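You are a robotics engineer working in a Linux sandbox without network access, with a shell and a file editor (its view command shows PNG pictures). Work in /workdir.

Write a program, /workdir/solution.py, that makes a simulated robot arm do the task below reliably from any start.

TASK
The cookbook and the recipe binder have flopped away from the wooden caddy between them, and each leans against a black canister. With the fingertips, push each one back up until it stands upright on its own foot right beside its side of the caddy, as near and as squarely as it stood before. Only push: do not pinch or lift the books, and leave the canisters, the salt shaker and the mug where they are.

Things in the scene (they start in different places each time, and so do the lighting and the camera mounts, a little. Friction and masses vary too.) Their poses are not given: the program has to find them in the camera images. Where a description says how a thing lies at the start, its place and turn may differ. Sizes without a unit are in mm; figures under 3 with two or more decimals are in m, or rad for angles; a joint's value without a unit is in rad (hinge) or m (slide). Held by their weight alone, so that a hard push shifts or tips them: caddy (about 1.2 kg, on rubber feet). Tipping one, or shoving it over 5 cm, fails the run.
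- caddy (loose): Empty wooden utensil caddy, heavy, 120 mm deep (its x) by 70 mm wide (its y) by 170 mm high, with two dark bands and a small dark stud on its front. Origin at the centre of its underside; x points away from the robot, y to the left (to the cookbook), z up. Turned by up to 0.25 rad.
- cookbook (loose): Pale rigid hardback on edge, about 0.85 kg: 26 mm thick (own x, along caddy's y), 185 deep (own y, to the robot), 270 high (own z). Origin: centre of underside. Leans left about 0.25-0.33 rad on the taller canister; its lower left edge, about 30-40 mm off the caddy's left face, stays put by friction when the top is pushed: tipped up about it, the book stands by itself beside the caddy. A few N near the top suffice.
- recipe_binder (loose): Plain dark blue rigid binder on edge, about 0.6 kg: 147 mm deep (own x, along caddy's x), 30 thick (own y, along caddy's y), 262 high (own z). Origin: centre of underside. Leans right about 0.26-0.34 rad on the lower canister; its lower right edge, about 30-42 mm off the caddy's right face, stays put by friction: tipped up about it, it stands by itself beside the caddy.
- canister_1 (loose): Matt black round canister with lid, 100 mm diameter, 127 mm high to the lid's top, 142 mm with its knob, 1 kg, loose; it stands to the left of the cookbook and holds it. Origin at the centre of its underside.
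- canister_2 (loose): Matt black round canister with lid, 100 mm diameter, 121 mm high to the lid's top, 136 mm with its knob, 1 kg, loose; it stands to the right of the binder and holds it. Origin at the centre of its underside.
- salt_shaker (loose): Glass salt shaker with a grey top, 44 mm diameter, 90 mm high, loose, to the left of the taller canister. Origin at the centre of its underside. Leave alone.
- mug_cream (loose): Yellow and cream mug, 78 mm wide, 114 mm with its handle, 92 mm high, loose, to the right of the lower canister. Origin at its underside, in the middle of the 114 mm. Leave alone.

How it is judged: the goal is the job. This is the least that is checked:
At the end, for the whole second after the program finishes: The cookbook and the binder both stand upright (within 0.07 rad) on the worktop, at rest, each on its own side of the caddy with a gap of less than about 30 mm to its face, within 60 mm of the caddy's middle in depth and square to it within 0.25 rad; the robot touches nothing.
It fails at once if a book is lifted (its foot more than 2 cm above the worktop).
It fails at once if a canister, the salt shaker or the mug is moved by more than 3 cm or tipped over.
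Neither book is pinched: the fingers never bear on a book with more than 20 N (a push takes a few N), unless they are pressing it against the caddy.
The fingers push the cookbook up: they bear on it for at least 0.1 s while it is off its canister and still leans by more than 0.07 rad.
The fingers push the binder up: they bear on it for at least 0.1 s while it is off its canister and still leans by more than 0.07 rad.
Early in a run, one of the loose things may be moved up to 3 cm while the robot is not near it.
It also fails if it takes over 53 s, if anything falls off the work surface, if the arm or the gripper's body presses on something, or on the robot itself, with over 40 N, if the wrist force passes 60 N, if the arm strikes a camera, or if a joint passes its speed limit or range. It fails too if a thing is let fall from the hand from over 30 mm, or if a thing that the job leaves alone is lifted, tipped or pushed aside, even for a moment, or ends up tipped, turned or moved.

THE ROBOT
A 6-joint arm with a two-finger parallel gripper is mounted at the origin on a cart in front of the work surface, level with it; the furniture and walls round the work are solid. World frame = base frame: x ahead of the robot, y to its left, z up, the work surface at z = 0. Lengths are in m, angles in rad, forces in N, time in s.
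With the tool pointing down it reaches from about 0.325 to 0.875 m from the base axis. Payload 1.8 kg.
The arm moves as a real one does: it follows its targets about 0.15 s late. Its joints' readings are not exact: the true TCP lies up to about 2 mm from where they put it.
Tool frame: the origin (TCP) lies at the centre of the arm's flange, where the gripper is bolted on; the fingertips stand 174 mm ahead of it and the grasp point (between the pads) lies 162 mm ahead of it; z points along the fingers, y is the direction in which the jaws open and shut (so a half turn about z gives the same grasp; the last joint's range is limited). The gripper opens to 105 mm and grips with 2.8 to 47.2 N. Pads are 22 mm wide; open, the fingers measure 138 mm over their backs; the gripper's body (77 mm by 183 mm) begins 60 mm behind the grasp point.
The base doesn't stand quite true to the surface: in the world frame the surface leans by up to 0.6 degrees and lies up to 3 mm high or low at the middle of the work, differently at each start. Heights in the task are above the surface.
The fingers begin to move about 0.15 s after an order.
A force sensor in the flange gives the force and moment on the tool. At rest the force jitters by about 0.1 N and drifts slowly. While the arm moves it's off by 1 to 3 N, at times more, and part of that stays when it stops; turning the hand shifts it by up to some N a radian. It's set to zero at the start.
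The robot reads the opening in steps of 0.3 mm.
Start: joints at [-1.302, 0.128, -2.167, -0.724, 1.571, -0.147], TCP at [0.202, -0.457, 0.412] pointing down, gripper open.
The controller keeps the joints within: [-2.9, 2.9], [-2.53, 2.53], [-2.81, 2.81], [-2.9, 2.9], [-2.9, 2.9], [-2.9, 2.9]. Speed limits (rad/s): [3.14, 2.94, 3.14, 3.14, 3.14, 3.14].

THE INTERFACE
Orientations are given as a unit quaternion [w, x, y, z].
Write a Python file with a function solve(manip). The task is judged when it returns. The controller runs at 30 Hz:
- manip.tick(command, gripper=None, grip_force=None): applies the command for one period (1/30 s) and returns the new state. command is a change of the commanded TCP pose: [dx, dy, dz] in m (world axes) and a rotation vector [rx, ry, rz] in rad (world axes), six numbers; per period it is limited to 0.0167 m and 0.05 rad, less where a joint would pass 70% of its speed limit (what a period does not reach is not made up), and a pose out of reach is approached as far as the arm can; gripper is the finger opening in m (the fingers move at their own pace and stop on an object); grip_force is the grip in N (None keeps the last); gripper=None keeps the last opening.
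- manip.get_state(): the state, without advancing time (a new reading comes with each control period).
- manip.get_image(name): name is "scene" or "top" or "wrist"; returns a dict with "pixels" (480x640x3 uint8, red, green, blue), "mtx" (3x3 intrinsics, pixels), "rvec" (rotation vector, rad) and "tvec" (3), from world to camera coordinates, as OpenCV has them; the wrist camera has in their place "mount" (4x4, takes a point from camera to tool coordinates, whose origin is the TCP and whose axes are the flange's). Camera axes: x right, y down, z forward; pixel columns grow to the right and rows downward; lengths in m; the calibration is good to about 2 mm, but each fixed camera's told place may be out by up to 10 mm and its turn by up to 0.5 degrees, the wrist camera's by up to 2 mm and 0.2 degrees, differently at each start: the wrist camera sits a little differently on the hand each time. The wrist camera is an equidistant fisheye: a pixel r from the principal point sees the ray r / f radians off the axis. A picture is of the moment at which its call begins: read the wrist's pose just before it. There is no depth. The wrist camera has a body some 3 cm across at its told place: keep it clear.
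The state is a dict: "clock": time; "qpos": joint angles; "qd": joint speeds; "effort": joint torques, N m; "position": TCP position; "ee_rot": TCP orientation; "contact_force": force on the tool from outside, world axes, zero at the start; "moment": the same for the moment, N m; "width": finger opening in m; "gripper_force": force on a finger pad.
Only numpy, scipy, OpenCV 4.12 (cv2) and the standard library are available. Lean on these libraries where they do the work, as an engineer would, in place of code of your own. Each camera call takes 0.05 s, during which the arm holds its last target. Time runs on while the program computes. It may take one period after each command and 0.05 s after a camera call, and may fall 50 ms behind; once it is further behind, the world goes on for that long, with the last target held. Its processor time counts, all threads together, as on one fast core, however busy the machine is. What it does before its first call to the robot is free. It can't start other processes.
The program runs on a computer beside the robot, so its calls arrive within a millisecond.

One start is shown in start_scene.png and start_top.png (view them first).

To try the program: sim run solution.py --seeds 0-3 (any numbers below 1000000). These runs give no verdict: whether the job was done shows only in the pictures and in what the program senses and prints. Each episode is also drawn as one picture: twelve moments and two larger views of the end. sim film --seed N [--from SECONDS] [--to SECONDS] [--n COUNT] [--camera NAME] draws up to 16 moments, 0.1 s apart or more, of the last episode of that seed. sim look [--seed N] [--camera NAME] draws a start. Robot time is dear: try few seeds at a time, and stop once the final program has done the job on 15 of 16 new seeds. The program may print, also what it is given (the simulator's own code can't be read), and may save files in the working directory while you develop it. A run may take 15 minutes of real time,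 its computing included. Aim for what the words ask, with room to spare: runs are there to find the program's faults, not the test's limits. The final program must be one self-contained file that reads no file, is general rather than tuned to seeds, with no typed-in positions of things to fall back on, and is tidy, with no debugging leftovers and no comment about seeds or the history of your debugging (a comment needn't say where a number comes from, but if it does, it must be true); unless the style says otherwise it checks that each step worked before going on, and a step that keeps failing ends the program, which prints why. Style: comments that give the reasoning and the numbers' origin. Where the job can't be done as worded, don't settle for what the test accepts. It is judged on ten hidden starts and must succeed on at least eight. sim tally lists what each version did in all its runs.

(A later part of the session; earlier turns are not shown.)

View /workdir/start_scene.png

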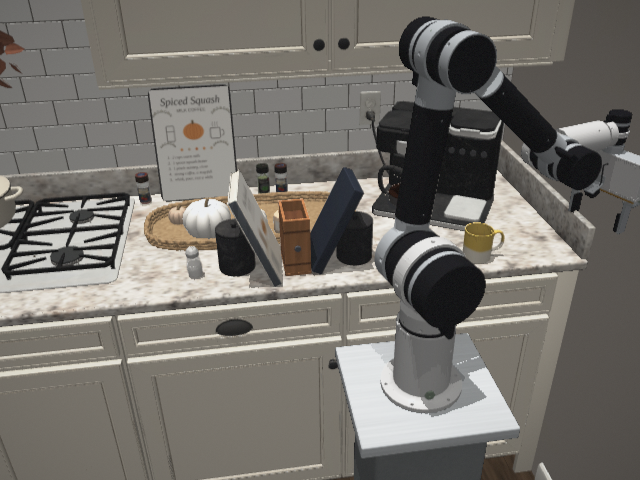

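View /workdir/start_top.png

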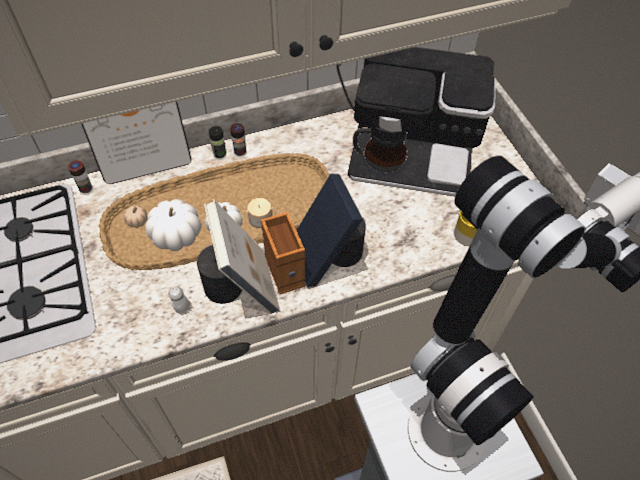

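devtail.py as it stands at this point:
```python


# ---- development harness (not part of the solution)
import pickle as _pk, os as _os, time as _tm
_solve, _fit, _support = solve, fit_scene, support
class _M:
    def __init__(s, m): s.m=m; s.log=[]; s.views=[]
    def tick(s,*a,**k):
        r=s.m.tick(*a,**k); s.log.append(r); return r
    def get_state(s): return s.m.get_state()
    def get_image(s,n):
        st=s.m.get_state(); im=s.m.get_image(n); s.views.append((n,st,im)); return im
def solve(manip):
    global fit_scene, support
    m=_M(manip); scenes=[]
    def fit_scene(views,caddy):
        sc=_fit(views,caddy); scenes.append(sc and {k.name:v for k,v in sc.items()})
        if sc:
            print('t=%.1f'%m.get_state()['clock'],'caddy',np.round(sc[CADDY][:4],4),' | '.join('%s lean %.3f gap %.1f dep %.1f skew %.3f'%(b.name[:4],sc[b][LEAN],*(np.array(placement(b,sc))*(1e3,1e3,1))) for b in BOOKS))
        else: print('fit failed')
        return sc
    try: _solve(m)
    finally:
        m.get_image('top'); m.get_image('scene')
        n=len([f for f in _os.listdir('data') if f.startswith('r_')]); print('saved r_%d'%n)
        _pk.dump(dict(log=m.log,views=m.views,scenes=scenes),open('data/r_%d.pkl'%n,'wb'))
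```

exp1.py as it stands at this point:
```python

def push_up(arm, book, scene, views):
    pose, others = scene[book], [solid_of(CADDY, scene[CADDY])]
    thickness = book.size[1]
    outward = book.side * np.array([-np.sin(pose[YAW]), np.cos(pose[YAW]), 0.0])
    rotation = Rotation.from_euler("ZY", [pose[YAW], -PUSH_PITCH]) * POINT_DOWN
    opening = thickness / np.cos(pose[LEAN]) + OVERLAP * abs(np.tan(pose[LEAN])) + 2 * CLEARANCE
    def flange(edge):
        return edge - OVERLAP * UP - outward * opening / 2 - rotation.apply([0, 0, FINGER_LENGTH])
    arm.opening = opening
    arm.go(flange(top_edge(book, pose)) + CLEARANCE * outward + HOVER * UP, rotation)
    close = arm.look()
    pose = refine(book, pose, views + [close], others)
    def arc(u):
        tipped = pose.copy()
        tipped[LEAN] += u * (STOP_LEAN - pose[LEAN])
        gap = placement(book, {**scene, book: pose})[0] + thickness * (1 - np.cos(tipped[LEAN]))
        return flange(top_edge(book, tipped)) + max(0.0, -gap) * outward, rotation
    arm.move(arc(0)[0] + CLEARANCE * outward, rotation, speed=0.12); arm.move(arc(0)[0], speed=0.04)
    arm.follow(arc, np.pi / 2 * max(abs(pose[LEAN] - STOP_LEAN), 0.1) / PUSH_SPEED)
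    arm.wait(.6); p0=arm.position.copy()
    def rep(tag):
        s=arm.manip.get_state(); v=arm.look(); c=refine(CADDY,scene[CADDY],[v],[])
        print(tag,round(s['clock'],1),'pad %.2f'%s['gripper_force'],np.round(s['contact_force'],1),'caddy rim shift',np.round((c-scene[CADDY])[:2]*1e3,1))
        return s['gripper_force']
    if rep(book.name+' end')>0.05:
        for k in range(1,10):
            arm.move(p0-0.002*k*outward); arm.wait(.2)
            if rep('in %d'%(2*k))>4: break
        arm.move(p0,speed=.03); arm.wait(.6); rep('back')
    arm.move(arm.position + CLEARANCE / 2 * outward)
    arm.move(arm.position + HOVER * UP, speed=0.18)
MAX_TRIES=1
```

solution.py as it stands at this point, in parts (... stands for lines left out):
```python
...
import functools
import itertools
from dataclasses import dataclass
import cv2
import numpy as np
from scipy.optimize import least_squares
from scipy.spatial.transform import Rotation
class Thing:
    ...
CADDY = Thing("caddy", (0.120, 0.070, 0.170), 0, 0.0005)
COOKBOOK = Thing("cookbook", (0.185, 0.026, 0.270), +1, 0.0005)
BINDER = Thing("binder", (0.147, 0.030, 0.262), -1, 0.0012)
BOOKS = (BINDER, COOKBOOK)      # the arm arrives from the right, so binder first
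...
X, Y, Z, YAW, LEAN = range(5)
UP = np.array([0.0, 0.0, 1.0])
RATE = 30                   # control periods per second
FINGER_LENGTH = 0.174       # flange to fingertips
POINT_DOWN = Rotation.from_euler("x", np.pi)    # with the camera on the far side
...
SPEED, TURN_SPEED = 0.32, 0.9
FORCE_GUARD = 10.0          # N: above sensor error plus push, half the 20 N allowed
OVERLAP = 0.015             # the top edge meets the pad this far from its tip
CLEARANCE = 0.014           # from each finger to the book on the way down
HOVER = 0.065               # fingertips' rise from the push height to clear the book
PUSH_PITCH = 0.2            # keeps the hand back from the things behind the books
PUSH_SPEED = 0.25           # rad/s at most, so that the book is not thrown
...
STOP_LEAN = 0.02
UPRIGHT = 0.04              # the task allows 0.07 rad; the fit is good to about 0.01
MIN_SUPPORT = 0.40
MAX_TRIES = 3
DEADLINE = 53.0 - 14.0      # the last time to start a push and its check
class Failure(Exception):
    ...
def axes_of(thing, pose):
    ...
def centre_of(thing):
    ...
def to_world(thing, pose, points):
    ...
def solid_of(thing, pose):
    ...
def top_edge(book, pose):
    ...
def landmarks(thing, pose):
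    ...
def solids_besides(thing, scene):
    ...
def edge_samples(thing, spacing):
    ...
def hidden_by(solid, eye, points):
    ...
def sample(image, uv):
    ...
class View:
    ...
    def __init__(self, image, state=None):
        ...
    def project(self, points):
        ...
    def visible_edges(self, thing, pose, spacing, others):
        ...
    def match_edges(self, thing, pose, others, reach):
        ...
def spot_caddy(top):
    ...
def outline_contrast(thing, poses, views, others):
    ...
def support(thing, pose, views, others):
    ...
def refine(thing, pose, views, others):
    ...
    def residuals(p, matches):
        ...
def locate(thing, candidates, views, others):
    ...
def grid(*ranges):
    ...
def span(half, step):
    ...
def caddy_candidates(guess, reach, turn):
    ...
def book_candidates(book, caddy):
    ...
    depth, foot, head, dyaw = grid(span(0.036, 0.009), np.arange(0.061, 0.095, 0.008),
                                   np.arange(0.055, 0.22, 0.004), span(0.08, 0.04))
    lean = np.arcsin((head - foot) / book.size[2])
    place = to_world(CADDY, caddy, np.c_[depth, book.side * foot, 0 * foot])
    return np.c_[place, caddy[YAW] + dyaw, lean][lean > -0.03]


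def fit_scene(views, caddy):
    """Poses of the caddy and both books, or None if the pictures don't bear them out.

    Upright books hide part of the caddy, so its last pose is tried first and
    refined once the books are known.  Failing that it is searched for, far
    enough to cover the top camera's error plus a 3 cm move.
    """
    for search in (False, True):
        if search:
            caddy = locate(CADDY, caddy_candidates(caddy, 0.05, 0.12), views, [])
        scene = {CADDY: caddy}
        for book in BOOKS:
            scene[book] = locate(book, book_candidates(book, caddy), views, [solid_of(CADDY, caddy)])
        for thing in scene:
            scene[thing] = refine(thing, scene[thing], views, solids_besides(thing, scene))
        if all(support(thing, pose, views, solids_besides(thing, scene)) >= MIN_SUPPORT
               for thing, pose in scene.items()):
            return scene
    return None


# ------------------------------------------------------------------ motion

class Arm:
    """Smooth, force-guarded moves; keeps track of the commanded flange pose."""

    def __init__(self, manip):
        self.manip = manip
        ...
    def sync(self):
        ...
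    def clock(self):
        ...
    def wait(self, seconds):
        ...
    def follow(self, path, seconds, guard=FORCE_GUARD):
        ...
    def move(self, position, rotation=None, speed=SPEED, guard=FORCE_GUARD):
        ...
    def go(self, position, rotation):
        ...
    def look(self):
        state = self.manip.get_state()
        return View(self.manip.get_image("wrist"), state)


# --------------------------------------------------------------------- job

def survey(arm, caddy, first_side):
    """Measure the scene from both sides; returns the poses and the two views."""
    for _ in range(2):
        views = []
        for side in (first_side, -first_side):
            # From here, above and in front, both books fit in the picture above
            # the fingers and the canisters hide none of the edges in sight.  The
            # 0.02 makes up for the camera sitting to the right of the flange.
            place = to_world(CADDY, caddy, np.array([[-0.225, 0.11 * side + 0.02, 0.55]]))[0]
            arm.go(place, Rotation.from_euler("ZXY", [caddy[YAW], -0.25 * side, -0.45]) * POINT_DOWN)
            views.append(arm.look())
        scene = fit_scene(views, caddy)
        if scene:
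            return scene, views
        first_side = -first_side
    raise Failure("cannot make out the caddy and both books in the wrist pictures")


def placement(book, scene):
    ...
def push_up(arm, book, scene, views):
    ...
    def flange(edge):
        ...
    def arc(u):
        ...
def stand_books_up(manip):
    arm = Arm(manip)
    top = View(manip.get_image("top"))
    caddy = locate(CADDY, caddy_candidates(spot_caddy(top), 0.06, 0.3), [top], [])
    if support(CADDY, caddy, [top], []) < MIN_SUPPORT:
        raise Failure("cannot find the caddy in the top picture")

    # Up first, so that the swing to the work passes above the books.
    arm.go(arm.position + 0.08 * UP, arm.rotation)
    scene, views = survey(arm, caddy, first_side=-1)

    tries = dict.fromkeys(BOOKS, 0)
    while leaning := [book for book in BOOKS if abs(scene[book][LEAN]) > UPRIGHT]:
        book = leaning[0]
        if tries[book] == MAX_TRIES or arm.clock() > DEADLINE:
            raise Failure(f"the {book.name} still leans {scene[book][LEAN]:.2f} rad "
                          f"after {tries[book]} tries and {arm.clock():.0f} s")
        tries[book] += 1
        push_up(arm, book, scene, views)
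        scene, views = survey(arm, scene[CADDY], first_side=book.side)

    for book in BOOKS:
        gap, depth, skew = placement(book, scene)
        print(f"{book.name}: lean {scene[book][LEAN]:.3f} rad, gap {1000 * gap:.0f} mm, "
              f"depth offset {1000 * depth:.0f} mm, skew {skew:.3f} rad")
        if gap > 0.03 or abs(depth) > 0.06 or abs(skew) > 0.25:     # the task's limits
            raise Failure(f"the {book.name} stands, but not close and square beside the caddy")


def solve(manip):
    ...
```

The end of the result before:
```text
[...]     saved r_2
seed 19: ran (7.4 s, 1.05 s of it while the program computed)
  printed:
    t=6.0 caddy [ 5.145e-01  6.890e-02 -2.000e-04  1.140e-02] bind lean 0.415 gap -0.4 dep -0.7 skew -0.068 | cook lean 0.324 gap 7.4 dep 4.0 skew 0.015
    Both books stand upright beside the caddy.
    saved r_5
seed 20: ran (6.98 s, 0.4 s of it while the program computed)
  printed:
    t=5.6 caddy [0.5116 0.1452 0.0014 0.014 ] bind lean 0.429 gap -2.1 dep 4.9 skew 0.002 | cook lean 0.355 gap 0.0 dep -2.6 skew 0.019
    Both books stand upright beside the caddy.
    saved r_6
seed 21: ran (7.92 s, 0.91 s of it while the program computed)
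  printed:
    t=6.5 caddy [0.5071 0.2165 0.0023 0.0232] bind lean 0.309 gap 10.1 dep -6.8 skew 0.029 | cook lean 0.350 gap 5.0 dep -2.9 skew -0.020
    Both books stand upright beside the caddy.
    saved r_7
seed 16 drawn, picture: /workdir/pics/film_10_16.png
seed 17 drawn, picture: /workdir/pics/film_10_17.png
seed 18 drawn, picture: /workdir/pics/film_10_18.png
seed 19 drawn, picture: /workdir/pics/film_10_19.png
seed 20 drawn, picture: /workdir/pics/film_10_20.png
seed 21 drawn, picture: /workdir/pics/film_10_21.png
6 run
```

```bash
cd /workdir; cat > ev.py <<'E'
import pickle,sys,time,numpy as np,cv2
from solution import *
np.set_printoptions(precision=4,suppress=True,linewidth=170)
def draw(v,sc,crop=(60,0,600,330),k=1.75):
    o=(255*(v.pixels[...,::-1]/255)**.7).astype('u1');o=cv2.resize(o,None,fx=k,fy=k,interpolation=cv2.INTER_CUBIC)
    for t,p in sc.items():
        for u in v.visible_edges(t,p,.008,solids_besides(t,sc))[1]: cv2.circle(o,tuple(np.round((u+.5)*k-.5).astype(int).tolist()),1,(0,255,0) if t is not COOKBOOK else (0,0,255),-1)
    x0,y0,x1,y1=(np.array(crop)*k).astype(int);return o[y0:y1,x0:x1]
def load(n):
    d=pickle.load(open(f'data/r_{n}.pkl','rb'));return d,[View(v[2],v[1]) for v in d['views']]
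def desc(sc,vs): return ' | '.join([f'caddy {sc[CADDY][:4]} {support(CADDY,sc[CADDY],vs,solids_besides(CADDY,sc)):.2f}']+['%s z %.1f lean %.3f gap %.1f dep %.1f skew %.3f sup %.2f'%(b.name[:4],sc[b][Z]*1e3,sc[b][LEAN],*(np.array(placement(b,sc))*(1e3,1e3,1)),support(b,sc[b],vs,solids_besides(b,sc))) for b in BOOKS])
if __name__=='__main__':
    rows=[]
    for n in sys.argv[1:]:
        d,V=load(n);top=V[0];vs=V[1:3]
        c0=locate(CADDY,caddy_candidates(spot_caddy(top),0.06,0.3),[top],[])
        print(n,'top',c0);print('   asrun',desc(fit_scene(vs,c0),vs))
        c=locate(CADDY,caddy_candidates(c0,0.05,0.12),vs,[]);sc=fit_scene(vs,c);print('   searc',desc(sc,vs))
        rows.append(np.hstack([draw(v,sc) for v in vs]))
    cv2.imwrite('pics/m.png',np.vstack(rows[:3]));
    if rows[3:6]: cv2.imwrite('pics/m2.png',np.vstack(rows[3:6]))
E
python3 ev.py 3 5 7 2 4 6 0 1
```

View /workdir/pics/m.png

```text
3 top [ 0.4913  0.1818 -0.0002  0.0365  0.    ]
   asrun caddy [ 0.5062  0.1764 -0.0091  0.0112] 0.55 | bind z 1.8 lean 0.431 gap -1.1 dep -4.7 skew 0.012 sup 0.64 | cook z 2.0 lean 0.375 gap 1.5 dep 5.1 skew 0.103 sup 0.65
   searc caddy [0.5052 0.1748 0.0017 0.0419] 0.65 | bind z 1.8 lean 0.431 gap -2.8 dep -5.6 skew -0.019 sup 0.64 | cook z 2.0 lean 0.376 gap 2.6 dep 8.0 skew 0.072 sup 0.65
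5 top [ 0.5189  0.0844 -0.0002  0.0075 -0.    ]
   asrun caddy [ 0.5145  0.0689 -0.0002  0.0114] 0.64 | bind z -0.6 lean 0.415 gap -0.4 dep -0.7 skew -0.068 sup 0.63 | cook z 0.1 lean 0.324 gap 7.4 dep 4.0 skew 0.015 sup 0.61
   searc caddy [ 0.5145  0.0689 -0.0002  0.0114] 0.64 | bind z -0.6 lean 0.415 gap -0.4 dep -0.7 skew -0.068 sup 0.63 | cook z 0.1 lean 0.324 gap 7.4 dep 4.0 skew 0.015 sup 0.61
7 top [ 0.5201  0.2246 -0.      0.0183 -0.    ]
   asrun caddy [0.5071 0.2165 0.0023 0.0232] 0.67 | bind z 2.6 lean 0.309 gap 10.1 dep -6.8 skew 0.029 sup 0.62 | cook z 0.8 lean 0.350 gap 5.0 dep -2.9 skew -0.020 sup 0.65
   searc caddy [0.5071 0.2165 0.0023 0.0232] 0.67 | bind z 2.6 lean 0.309 gap 10.1 dep -6.8 skew 0.029 sup 0.62 | cook z 0.8 lean 0.350 gap 5.0 dep -2.9 skew -0.020 sup 0.65
2 top [ 0.5092  0.1684 -0.0002  0.1131 -0.    ]
   asrun caddy [0.5114 0.1577 0.0017 0.128 ] 0.64 | bind z 2.1 lean 0.435 gap -2.8 dep 5.5 skew 0.006 sup 0.62 | cook z 1.2 lean 0.318 gap 8.5 dep 5.2 skew 0.004 sup 0.66
   searc caddy [0.5114 0.1578 0.0016 0.1273] 0.64 | bind z 2.1 lean 0.435 gap -2.8 dep 5.5 skew 0.007 sup 0.62 | cook z 1.2 lean 0.318 gap 8.5 dep 5.1 skew 0.005 sup 0.66
4 top [ 0.5306 -0.0513 -0.      0.1323 -0.    ]
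   asrun caddy [ 0.5303 -0.0414  0.0036  0.1445] 0.62 | bind z 3.7 lean 0.420 gap -2.2 dep -15.5 skew 0.005 sup 0.53 | cook z 2.8 lean 0.287 gap 8.4 dep -0.2 skew -0.028 sup 0.66
   searc caddy [ 0.5303 -0.0414  0.0037  0.1437] 0.61 | bind z 3.7 lean 0.420 gap -2.1 dep -15.5 skew 0.006 sup 0.53 | cook z 2.8 lean 0.287 gap 8.3 dep -0.2 skew -0.027 sup 0.66
6 top [ 0.5138  0.1373 -0.      0.013  -0.    ]
   asrun caddy [0.5116 0.1452 0.0014 0.014 ] 0.61 | bind z 1.5 lean 0.429 gap -2.1 dep 4.9 skew 0.002 sup 0.62 | cook z 1.1 lean 0.355 gap 0.0 dep -2.6 skew 0.019 sup 0.59
   searc caddy [0.5116 0.1453 0.0014 0.0132] 0.61 | bind z 1.5 lean 0.429 gap -2.1 dep 4.9 skew 0.003 sup 0.62 | cook z 1.1 lean 0.355 gap -0.0 dep -2.6 skew 0.020 sup 0.59
0 top [ 0.5361 -0.0079  0.0001  0.1681 -0.    ]
   asrun caddy [ 0.5249 -0.009  -0.0011  0.1692] 0.65 | bind z -1.3 lean 0.413 gap -3.6 dep -0.7 skew -0.007 sup 0.64 | cook z -1.8 lean 0.326 gap 8.5 dep -9.7 skew -0.006 sup 0.67
   searc caddy [ 0.5249 -0.009  -0.0011  0.1692] 0.65 | bind z -1.3 lean 0.413 gap -3.6 dep -0.7 skew -0.007 sup 0.64 | cook z -1.8 lean 0.326 gap 8.5 dep -9.7 skew -0.006 sup 0.67
1 top [0.5173 0.2784 0.     0.2086 0.    ]
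   asrun caddy [0.5275 0.2662 0.0002 0.2233] 0.58 | bind z -0.3 lean 0.401 gap -0.9 dep 1.9 skew -0.023 sup 0.51 | cook z -0.9 lean 0.347 gap 7.7 dep -4.2 skew -0.017 sup 0.60
   searc caddy [0.5275 0.2662 0.0002 0.2233] 0.58 | bind z -0.3 lean 0.401 gap -0.9 dep 1.9 skew -0.023 sup 0.51 | cook z -0.9 lean 0.347 gap 7.7 dep -4.2 skew -0.017 sup 0.60
```

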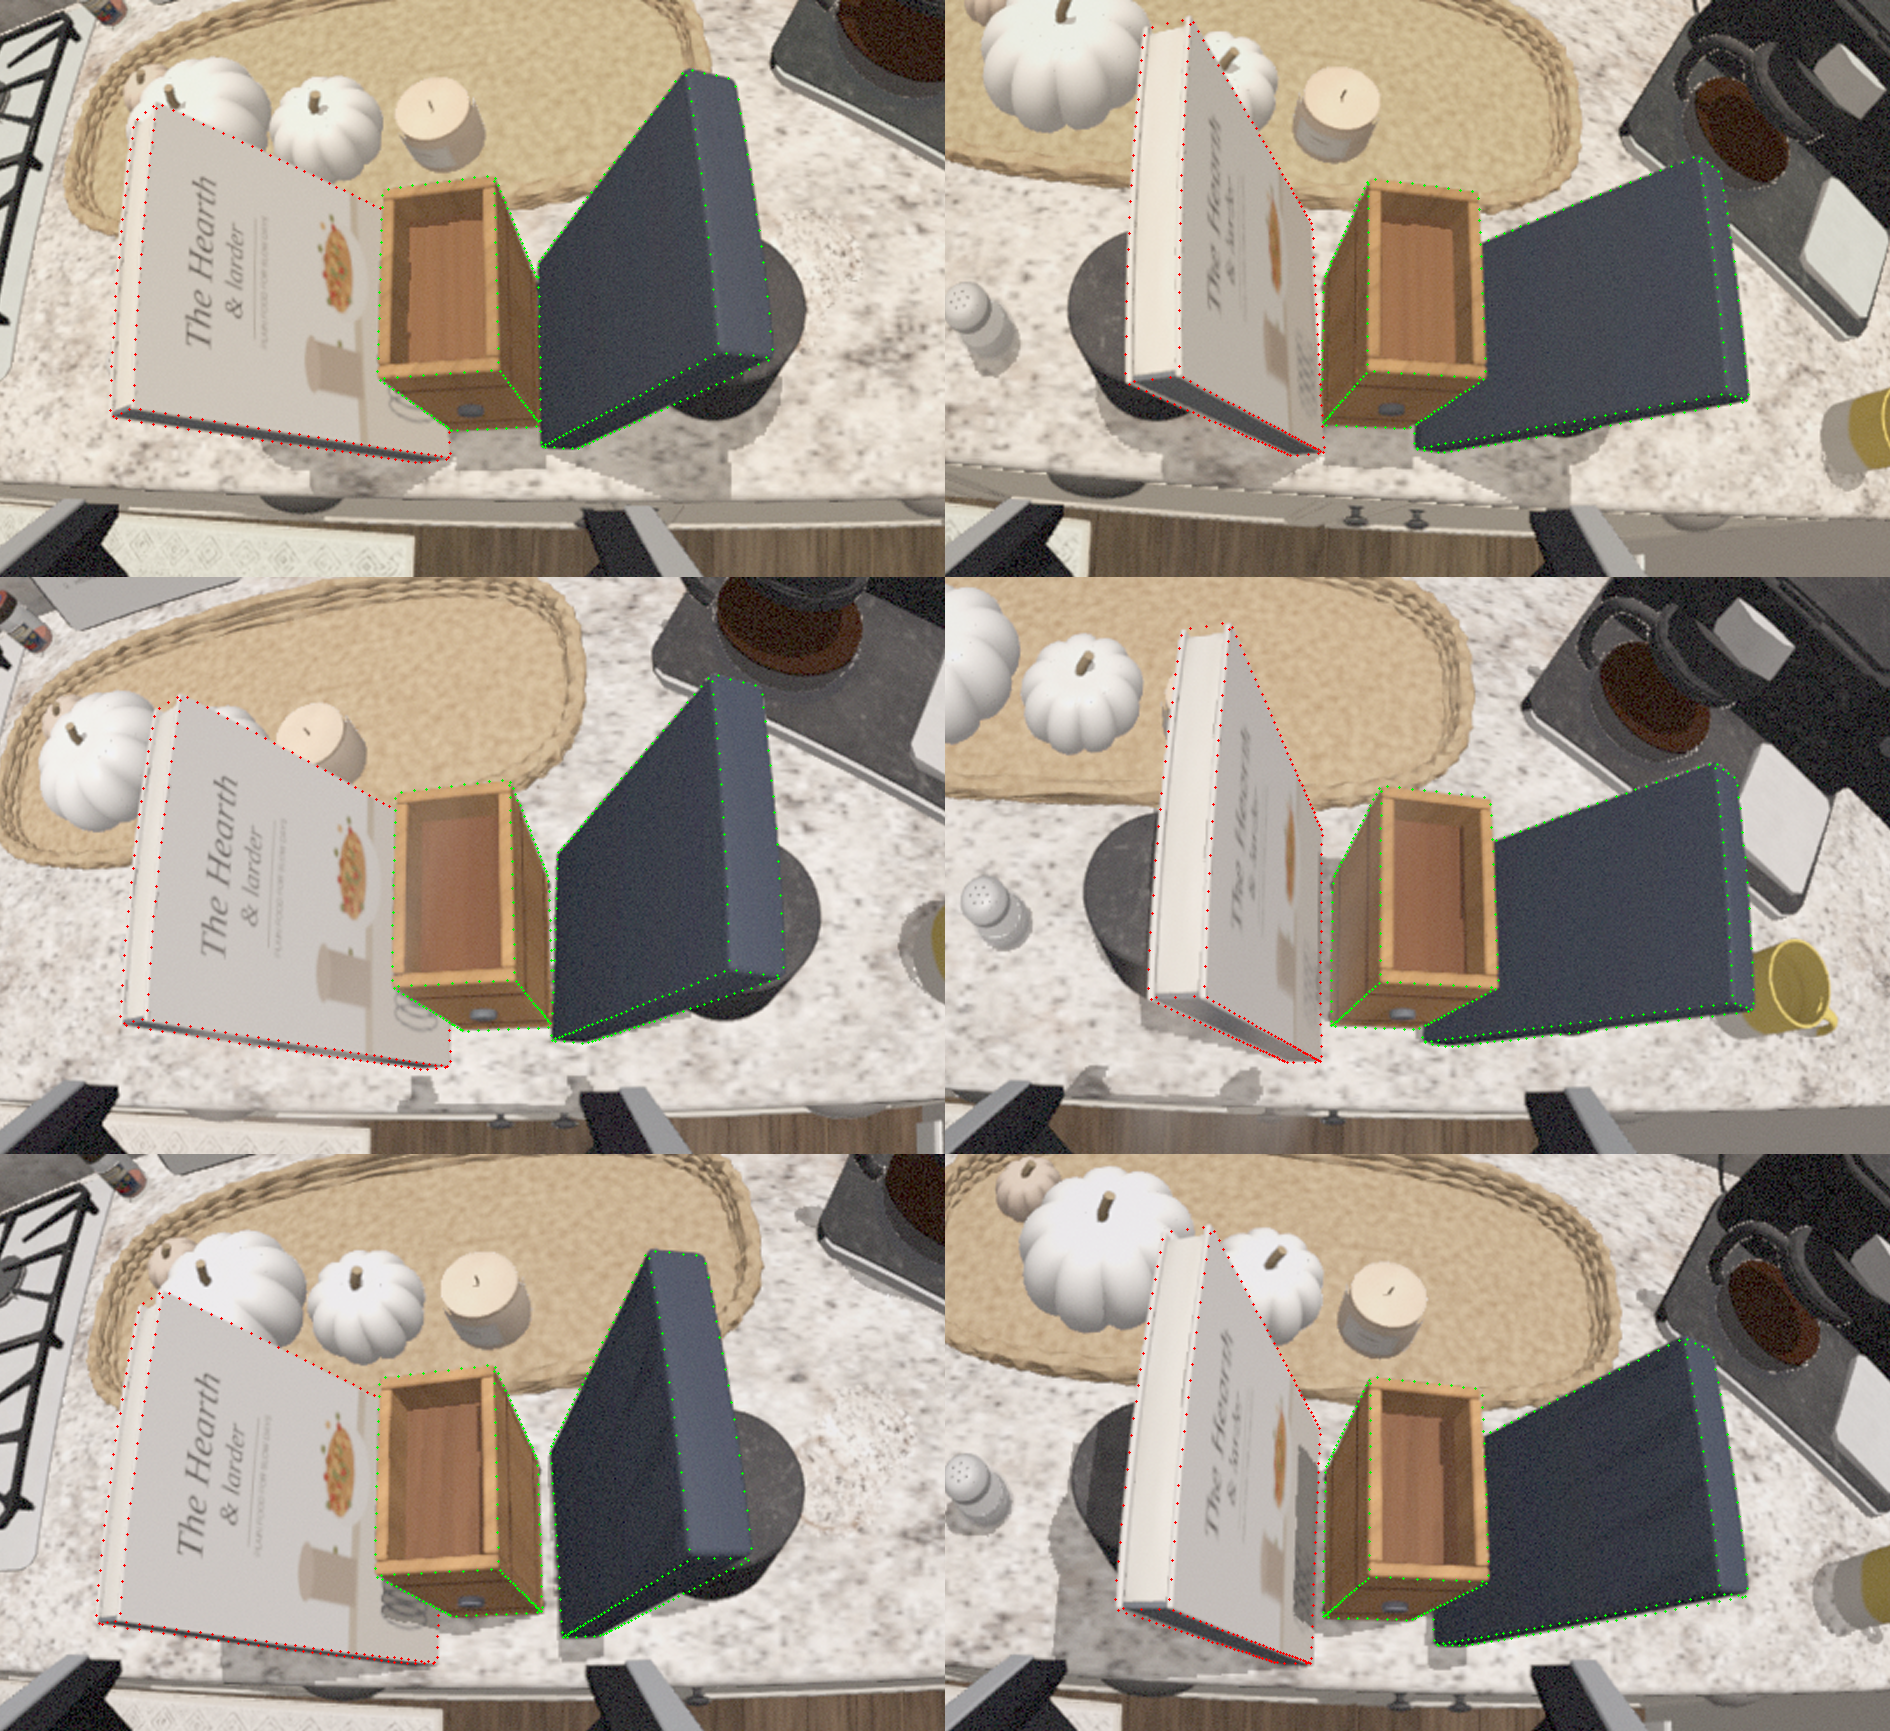

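```bash
cd /workdir; python3 - <<'E'
s=open('solution.py').read()
a=s.index("def fit_scene(");b=s.index("# ------------------------------------------------------------------ motion")
s=s[:a]+'''def fit_scene(views, caddy, search):
    """Poses of the caddy and both books, or None if the pictures don't bear them out.

    With `search` the caddy is looked for far enough from the given pose to cover
    the top camera's error plus a 3 cm move.  Without, that pose is only refined,
    which is safer once upright books hide part of the caddy.
    """
    if search:
        caddy = locate(CADDY, caddy_candidates(caddy, 0.05, 0.12), views, [])
    scene = {CADDY: caddy}
    for book in BOOKS:
        scene[book] = locate(book, book_candidates(book, caddy), views, [solid_of(CADDY, caddy)])
    for thing in scene:
        others = solids_besides(thing, scene)
        scene[thing] = refine(thing, scene[thing], views, others)
        if support(thing, scene[thing], views, others) < MIN_SUPPORT:
            return None
    return scene


'''+s[b:]
s=s.replace("def survey(arm, caddy, first_side):","def survey(arm, caddy, first_side, search=False):").replace("scene = fit_scene(views, caddy)","scene = fit_scene(views, caddy, search)").replace("        first_side = -first_side\n","        first_side, search = -first_side, True\n").replace("first_side=-1)","first_side=-1, search=True)").replace("-0.25 * side, -0.45]","-0.25 * side, -0.48]")
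open('solution.py','w').write(s)
s=open('devtail.py').read().replace("def fit_scene(views,caddy):","def fit_scene(views,caddy,*a):").replace("_fit(views,caddy)","_fit(views,caddy,*a)")
open('devtail.py','w').write(s)
s=open('exp1.py').read()
s=s[:s.index("    arm.wait(.6); p0")]+'''    arm.wait(.6); p0=arm.position.copy()
    pad=lambda: arm.manip.get_state()['gripper_force']
    def step(d):
        arm.position=arm.position+d; return arm.manip.tick(np.r_[d,0,0,0])
    print(book.name,'end pad %.2f'%pad())
    for name,rise,depth in MODES:
        if pad()<0.05: break
        n=0
        while pad()<0.55 and n<90: step(-outward*0.008/30); n+=1
        s0=arm.manip.get_state(); tr=[]
        for i in range(45):
            s=step((-outward*depth+UP*rise)/20*(i<20))
            if i%3==2: tr.append('%.1f/%.1f/%.1f/%.1f'%(s['gripper_force']*2,s['contact_force'][2]-s0['contact_force'][2],-(s['position']-s0['position'])@outward*1e3,(s['position']-s0['position'])[2]*1e3))
        arm.look()
        print(' ',name,'contact after %.1f mm;'%(n*8/30),'F/Fz/in/up',' '.join(tr))
        arm.move(p0,speed=.02); arm.wait(.6); print('   back pad %.2f'%pad())
    arm.move(arm.position + CLEARANCE / 2 * outward)
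    arm.move(arm.position + HOVER * UP, speed=0.18)
MAX_TRIES=1
STOP_LEAN=0.035
OVERLAP=0.018
MODES=[('up',.007,.003),('down',-.004,.003),('flat',0,.008)]
'''
open('exp3.py','w').write(s)
E
cat solution.py exp3.py devtail.py > dev.py; sim run dev.py --seeds 17-19
```

```text
seed 17: ran (42.11 s, 1.27 s of it while the program computed)
  peaks (forces smoothed over 0.04 s; joint_speed as a share of its limit): {'wrist_N': 7.46, 'joint_speed': 0.34}
  printed:
    t=5.8 caddy [0.5052 0.1748 0.0016 0.0435] bind lean 0.431 gap -2.9 dep -5.8 skew -0.021 | cook lean 0.376 gap 2.6 dep 8.1 skew 0.070
    binder end pad 0.22
      up contact after 9.9 mm; F/Fz/in/up 3.2/-0.4/0.6/0.1 3.9/1.6/1.1/0.2 4.4/2.5/1.6/0.3 5.0/4.3/2.2/0.5 3.2/-0.8/2.7/0.9 2.5/-3.0/3.3/2.0 2.5/-3.0/3.9/4.2 2.4/-2.8/4.2/6.0 2.5/-2.7/4.2/6.7 2.4/-2.9/4.2/6.8 2.4/-2.8/4.2/6.8 2.5/-2.8/4.2/6.9 2.4/-3.3/4.3/6.9 2.4/-3.1/4.3/6.9 2.4/-3.4/4.3/6.9
       back pad 0.22
      down contact after 9.9 mm; F/Fz/in/up 3.2/0.9/0.6/0.1 4.3/4.2/1.1/-0.0 4.8/6.1/1.5/-0.4 5.0/6.4/2.0/-1.2 5.2/6.0/2.5/-2.1 5.2/6.3/3.0/-2.5 5.3/6.2/3.5/-2.8 5.4/6.3/3.9/-3.2 5.4/6.5/4.0/-3.4 5.4/6.4/4.0/-3.4 5.3/6.4/4.0/-3.3 5.3/6.5/4.0/-3.3 5.3/6.3/4.0/-3.3 5.3/6.0/4.0/-3.3 5.3/6.1/4.0/-3.3
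       back pad 0.22
      flat contact after 9.9 mm; F/Fz/in/up 3.9/1.1/0.6/-0.1 4.9/2.6/1.5/0.1 5.1/3.1/2.7/0.4 5.2/3.4/3.9/0.5 5.3/3.2/5.1/0.6 5.4/3.2/6.3/0.7 5.4/3.4/7.5/0.7 5.4/3.2/8.4/0.6 5.5/3.1/8.8/0.6 5.4/3.7/8.8/0.6 5.4/3.3/8.8/0.6 5.4/3.3/8.8/0.6 5.4/3.4/8.8/0.6 5.4/3.4/8.8/0.6 5.4/3.5/8.8/0.6
       back pad 0.00
    t=30.6 caddy [0.5053 0.175  0.002  0.0349] bind lean 0.005 gap 4.6 dep -3.8 skew 0.005 | cook lean 0.375 gap 2.6 dep 7.4 skew 0.078
    cookbook end pad 0.00
    t=40.7 caddy [0.5051 0.1746 0.0023 0.0387] bind lean 0.005 gap 4.3 dep -3.9 skew 0.002 | cook lean -0.005 gap 5.5 dep 7.8 skew 0.044
    binder: lean 0.005 rad, gap 4 mm, depth offset -4 mm, skew 0.002 rad
    cookbook: lean -0.005 rad, gap 5 mm, depth offset 8 mm, skew 0.044 rad
    Both books stand upright beside the caddy.
    saved r_10
seed 18: ran (32.77 s, 0.95 s of it while the program computed)
  peaks (forces smoothed over 0.04 s; joint_speed as a share of its limit): {'wrist_N': 8.76, 'joint_speed': 0.36}
  printed:
    t=5.8 caddy [0.5114 0.1577 0.0015 0.1287] bind lean 0.435 gap -2.8 dep 5.4 skew 0.006 | cook lean 0.318 gap 8.7 dep 5.2 skew 0.003
    binder end pad 0.24
      up contact after 10.9 mm; F/Fz/in/up 3.5/0.9/0.5/-0.2 4.6/2.0/0.9/-0.1 5.2/3.5/1.4/0.0 5.7/5.0/1.8/0.2 5.8/4.7/2.2/0.2 4.5/1.7/2.7/0.6 3.2/-2.0/3.4/1.3 2.4/-4.8/4.1/2.5 2.4/-4.2/4.3/3.9 2.4/-4.3/4.3/4.9 2.4/-3.8/4.3/5.6 2.4/-4.1/4.3/5.8 2.5/-3.4/4.3/6.0 2.3/-3.9/4.3/6.0 2.3/-4.2/4.3/6.1
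       back pad 0.24
      down contact after 10.9 mm; F/Fz/in/up 3.7/1.1/0.5/-0.0 4.6/2.2/0.9/-0.0 4.9/3.2/1.4/-0.1 5.3/3.9/1.9/-0.3 5.3/3.9/2.4/-0.6 5.4/4.0/2.8/-0.9 5.5/4.6/3.3/-1.2 5.5/4.6/3.6/-1.5 5.4/4.4/3.8/-1.6 5.3/4.1/3.8/-1.6 5.4/4.1/3.8/-1.6 5.4/4.3/3.8/-1.6 5.4/4.1/3.8/-1.6 5.4/4.1/3.8/-1.6 5.4/4.1/3.8/-1.6
       back pad 0.18
      flat contact after 10.9 mm; F/Fz/in/up 3.6/1.1/0.6/0.0 4.8/3.9/1.4/0.1 5.7/5.7/2.5/0.2 5.4/5.1/3.8/0.1 5.7/5.5/4.9/0.2 5.7/5.6/6.1/0.2 5.8/6.1/7.3/-0.3 5.8/6.4/8.3/-0.6 5.8/6.1/8.6/-0.7 5.9/6.3/8.7/-0.7 5.9/6.3/8.7/-0.7 5.9/6.2/8.7/-0.7 5.9/6.4/8.7/-0.7 5.9/6.1/8.7/-0.7 5.9/6.2/8.7/-0.7
       back pad 0.18
    t=31.4 caddy [0.5113 0.1579 0.0018 0.1294] bind lean 0.467 gap -3.6 dep 5.4 skew -0.006 | cook lean 0.318 gap 8.5 dep 5.4 skew 0.004
    Stopped: the binder still leans 0.47 rad after 1 tries and 31 s.
    saved r_8
seed 19: ran (31.44 s, 1.34 s of it while the program computed)
  peaks (forces smoothed over 0.04 s; joint_speed as a share of its limit): {'wrist_N': 2.87, 'joint_speed': 0.39}
  printed:
    t=5.5 caddy [ 5.145e-01  6.890e-02 -2.000e-04  1.220e-02] bind lean 0.415 gap -0.4 dep -0.6 skew -0.069 | cook lean 0.324 gap 7.6 dep 4.0 skew 0.014
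    binder end pad 0.05
      up contact after 6.9 mm; F/Fz/in/up 1.2/0.9/0.7/0.0 1.6/2.3/1.2/0.0 0.4/0.9/1.8/-0.4 1.8/2.6/2.3/-0.4 2.1/2.8/2.6/-0.4 1.6/-0.9/3.1/0.2 1.6/-1.1/3.6/2.3 1.6/-0.9/4.0/4.5 1.6/-0.9/4.2/5.4 1.6/-0.5/4.2/5.5 1.4/-0.6/4.1/5.5 1.4/-0.7/4.1/5.5 1.4/-0.7/4.1/5.5 1.4/-0.5/4.1/5.5 1.4/-0.6/4.1/5.5
       back pad 0.00
    t=20.5 caddy [ 5.146e-01  6.890e-02 -2.000e-04  7.200e-03] bind lean 0.005 gap 3.9 dep 2.5 skew 0.000 | cook lean 0.326 gap 7.2 dep 3.6 skew 0.019
    cookbook end pad 0.00
    t=30.0 caddy [ 5.146e-01  6.870e-02 -1.000e-04  6.400e-03] bind lean 0.004 gap 4.0 dep 2.5 skew 0.001 | cook lean 0.019 gap 8.3 dep 4.2 skew 0.021
    binder: lean 0.004 rad, gap 4 mm, depth offset 3 mm, skew 0.001 rad
    cookbook: lean 0.019 rad, gap 8 mm, depth offset 4 mm, skew 0.021 rad
    Both books stand upright beside the caddy.
    saved r_9
seed 17 drawn, picture: /workdir/pics/film_13_17.png
seed 18 drawn, picture: /workdir/pics/film_13_18.png
seed 19 drawn, picture: /workdir/pics/film_13_19.png
3 run
```

```bash
cd /workdir; cat > exp4.py <<'E'

def push_up(arm, book, scene, views):
    caddy=scene[CADDY]; pose, others = scene[book], [solid_of(CADDY, caddy)]
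    depth, thickness, height = book.size
    forward, left, _ = axes_of(CADDY, caddy).T; outward = book.side*left
    rotation = Rotation.from_euler("ZY", [caddy[YAW], -PUSH_PITCH]) * POINT_DOWN
    opening = thickness / np.cos(pose[LEAN]) + OVERLAP * abs(np.tan(pose[LEAN])) + 2 * CLEARANCE
    gap,_,skew=placement(book,scene)
    swing = gap+0.05*abs(skew) < 0.005
    along = -(depth/2-0.022) if swing else 0.0
    def flange(p, along):
        edge=to_world(book,p,np.array([[along,0,height]]))[0]
        return edge - OVERLAP * UP - outward * opening / 2 - rotation.apply([0, 0, FINGER_LENGTH])
    pad=lambda: arm.manip.get_state()['gripper_force']
    def rep(tag,p):
        v=arm.look(); q=refine(book,p,[v],others)
        print('  ',tag,'t %.1f pad %.2f lean %.3f gap %.1f dep %.1f skew %.3f sup %.2f'%(arm.clock(),pad(),q[LEAN],*(np.array(placement(book,{CADDY:caddy,book:q}))*(1e3,1e3,1)),support(book,q,[v],others)))
        return q
    arm.opening = opening
    arm.go(flange(pose,along) + CLEARANCE * outward + HOVER * UP, rotation)
    close = arm.look()
    pose = refine(book, pose, views + [close], others)
    arm.move(flange(pose,along) + CLEARANCE * outward, rotation, speed=0.12); arm.move(flange(pose,along), speed=0.04)
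    def tip(p0,lean):
        def at(u):
            p=p0.copy(); p[LEAN]+=u*(lean-p0[LEAN]); return p
        arm.follow(lambda u:(flange(at(u),along),rotation), np.pi / 2 * max(abs(p0[LEAN] - lean), 0.08) / PUSH_SPEED)
        return at(1)
    if swing:
        pose=tip(pose,pose[LEAN]-0.03); arm.wait(.2); rep('lifted',pose)
        pivot=to_world(CADDY,caddy,np.array([[-.06,book.side*.035,0]]))[0]
        p0=pose; turn=book.side*0.11-skew
        def at(u):
            p=p0.copy(); p[:3]=pivot+Rotation.from_euler('z',u*turn).apply(p0[:3]-pivot); p[YAW]+=u*turn; return p
        arm.follow(lambda u:(flange(at(u),along),rotation),0.8); arm.wait(.3)
        pose=at(1); rep('swung(from half)',at(.5)); rep('swung',pose)
    pose=tip(pose,STOP_LEAN); arm.wait(.6); rep('end',pose)
    if pad()>0.03 or swing:
        rest=flange(pose,0.0); arm.move(rest,speed=0.06); arm.wait(.1); rep('mid',pose)
        sq=np.r_[caddy[:3]+outward*(0.035+thickness-0.0045)+forward*((pose[:3]-caddy[:3])@forward),caddy[YAW],0]
        goal=flange(sq,0.0)+0.003*UP; a=arm.position; tr=[]
        n=int(np.linalg.norm(goal-a)/0.012*30)
        for i in range(n+12):
            d=(goal-a)/n*(i<n); arm.position=arm.position+d; s=arm.manip.tick(np.r_[d,0,0,0])
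            if i%2: tr.append('%.1f'%(2*s['gripper_force']))
        print('   press %.1f mm'%(np.linalg.norm(goal-a)*1e3),' '.join(tr)); arm.look()
        arm.move(rest,speed=.03); arm.wait(.5); rep('back',sq)
    arm.move(arm.position + CLEARANCE / 2 * outward)
    arm.move(arm.position + HOVER * UP, speed=0.18)
MAX_TRIES=1
STOP_LEAN=0.035
OVERLAP=0.018
E
cat solution.py exp4.py devtail.py > dev.py; sim run dev.py --seeds 18,20
```

```text
seed 18: ran (34.74 s, 1.39 s of it while the program computed)
  peaks (forces smoothed over 0.04 s; joint_speed as a share of its limit): {'wrist_N': 3.15, 'joint_speed': 0.36}
  printed:
    t=5.8 caddy [0.5114 0.1577 0.0015 0.1287] bind lean 0.435 gap -2.8 dep 5.4 skew 0.006 | cook lean 0.318 gap 8.7 dep 5.2 skew 0.003
       lifted t 10.1 pad 1.00 lean 0.417 gap -3.6 dep 7.8 skew -0.005 sup 0.69
       swung(from half) t 11.3 pad 0.00 lean 0.412 gap 0.0 dep 5.9 skew -0.063 sup 0.71
       swung t 11.3 pad 0.00 lean 0.412 gap 0.0 dep 5.5 skew -0.060 sup 0.71
       end t 14.3 pad 0.07 lean 0.042 gap 1.8 dep 11.4 skew -0.090 sup 0.23
       mid t 15.9 pad 0.06 lean 0.044 gap 2.0 dep 2.5 skew -0.051 sup 0.39
       press 18.2 mm 0.1 0.1 0.1 0.1 0.1 0.1 0.1 0.2 0.2 0.1 0.1 0.1 0.0 0.1 0.1 0.1 0.2 1.1 1.0 1.5 0.2 1.9 1.8 1.8 1.8 1.8 1.6 1.5
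       back t 19.3 pad 0.00 lean -0.010 gap 2.7 dep 8.0 skew -0.008 sup 0.63
    t=23.7 caddy [0.5113 0.1577 0.0018 0.1224] bind lean -0.001 gap 2.3 dep 7.1 skew 0.005 | cook lean 0.318 gap 8.7 dep 4.9 skew 0.011
       end t 29.0 pad 0.00 lean 0.032 gap 7.2 dep 4.2 skew 0.014 sup 0.55
    t=33.3 caddy [0.5115 0.1573 0.0012 0.1288] bind lean -0.001 gap 1.9 dep 6.6 skew -0.002 | cook lean 0.009 gap 10.2 dep 6.5 skew 0.007
    binder: lean -0.001 rad, gap 2 mm, depth offset 7 mm, skew -0.002 rad
    cookbook: lean 0.009 rad, gap 10 mm, depth offset 7 mm, skew 0.007 rad
    Both books stand upright beside the caddy.
    saved r_11
seed 20: ran (44.98 s, 1.8 s of it while the program computed)
  peaks (forces smoothed over 0.04 s; joint_speed as a share of its limit): {'wrist_N': 2.38, 'joint_speed': 0.35}
  printed:
    t=5.7 caddy [0.5116 0.1453 0.0014 0.0136] bind lean 0.429 gap -2.1 dep 4.9 skew 0.004 | cook lean 0.355 gap 0.1 dep -2.5 skew 0.019
       lifted t 10.0 pad 0.72 lean 0.406 gap -2.0 dep 6.6 skew -0.010 sup 0.68
       swung(from half) t 11.1 pad 0.07 lean 0.408 gap 0.3 dep 4.8 skew -0.047 sup 0.69
       swung t 11.2 pad 0.07 lean 0.409 gap 0.3 dep 4.8 skew -0.046 sup 0.69
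       end t 14.1 pad 0.08 lean 0.129 gap -17.8 dep 27.0 skew -0.114 sup 0.24
       mid t 15.6 pad 0.06 lean 0.041 gap 2.3 dep 1.4 skew -0.085 sup 0.26
       press 19.0 mm 0.1 0.1 0.1 0.1 0.1 0.1 0.2 0.2 0.2 0.1 0.1 0.1 0.1 0.1 0.1 0.1 0.1 0.1 0.1 0.3 0.9 1.3 1.8 1.7 1.7 1.7 1.7 1.7 1.6
       back t 19.2 pad 0.00 lean -0.003 gap -3.5 dep 1.1 skew -0.013 sup 0.14
    fit failed
    t=26.2 caddy [0.5116 0.1454 0.0011 0.0138] bind lean -0.008 gap 5.7 dep 6.2 skew 0.002 | cook lean 0.354 gap 0.2 dep -2.6 skew 0.020
       lifted t 30.2 pad 0.74 lean 0.354 gap -2.7 dep -6.9 skew -0.023 sup 0.33
       swung(from half) t 31.3 pad 0.43 lean 0.345 gap -2.9 dep -5.6 skew 0.021 sup 0.35
       swung t 31.4 pad 0.41 lean 0.360 gap -4.8 dep -3.0 skew 0.065 sup 0.27
       end t 33.9 pad 0.00 lean 0.023 gap 4.1 dep -9.2 skew 0.070 sup 0.27
       mid t 35.9 pad 0.00 lean 0.042 gap 0.9 dep -4.4 skew 0.122 sup 0.13
       press 17.8 mm 0.0 0.0 0.0 0.0 0.0 0.0 0.0 0.0 0.0 0.4 0.4 0.4 0.4 0.4 0.4 0.4 0.3 0.3 0.3 0.3 0.3 1.5 1.7 1.7 1.7 1.7 1.8 1.8
       back t 39.3 pad 0.00 lean 0.000 gap -5.2 dep -4.5 skew 0.039 sup 0.18
    t=43.6 caddy [0.5119 0.1455 0.0007 0.0148] bind lean -0.008 gap 5.8 dep 5.8 skew 0.000 | cook lean 0.007 gap 6.8 dep -2.1 skew 0.019
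    binder: lean -0.008 rad, gap 6 mm, depth offset 6 mm, skew 0.000 rad
    cookbook: lean 0.007 rad, gap 7 mm, depth offset -2 mm, skew 0.019 rad
    Both books stand upright beside the caddy.
    saved r_12
seed 18 drawn, picture: /workdir/pics/film_15_18.png
seed 20 drawn, picture: /workdir/pics/film_15_20.png
2 run
```

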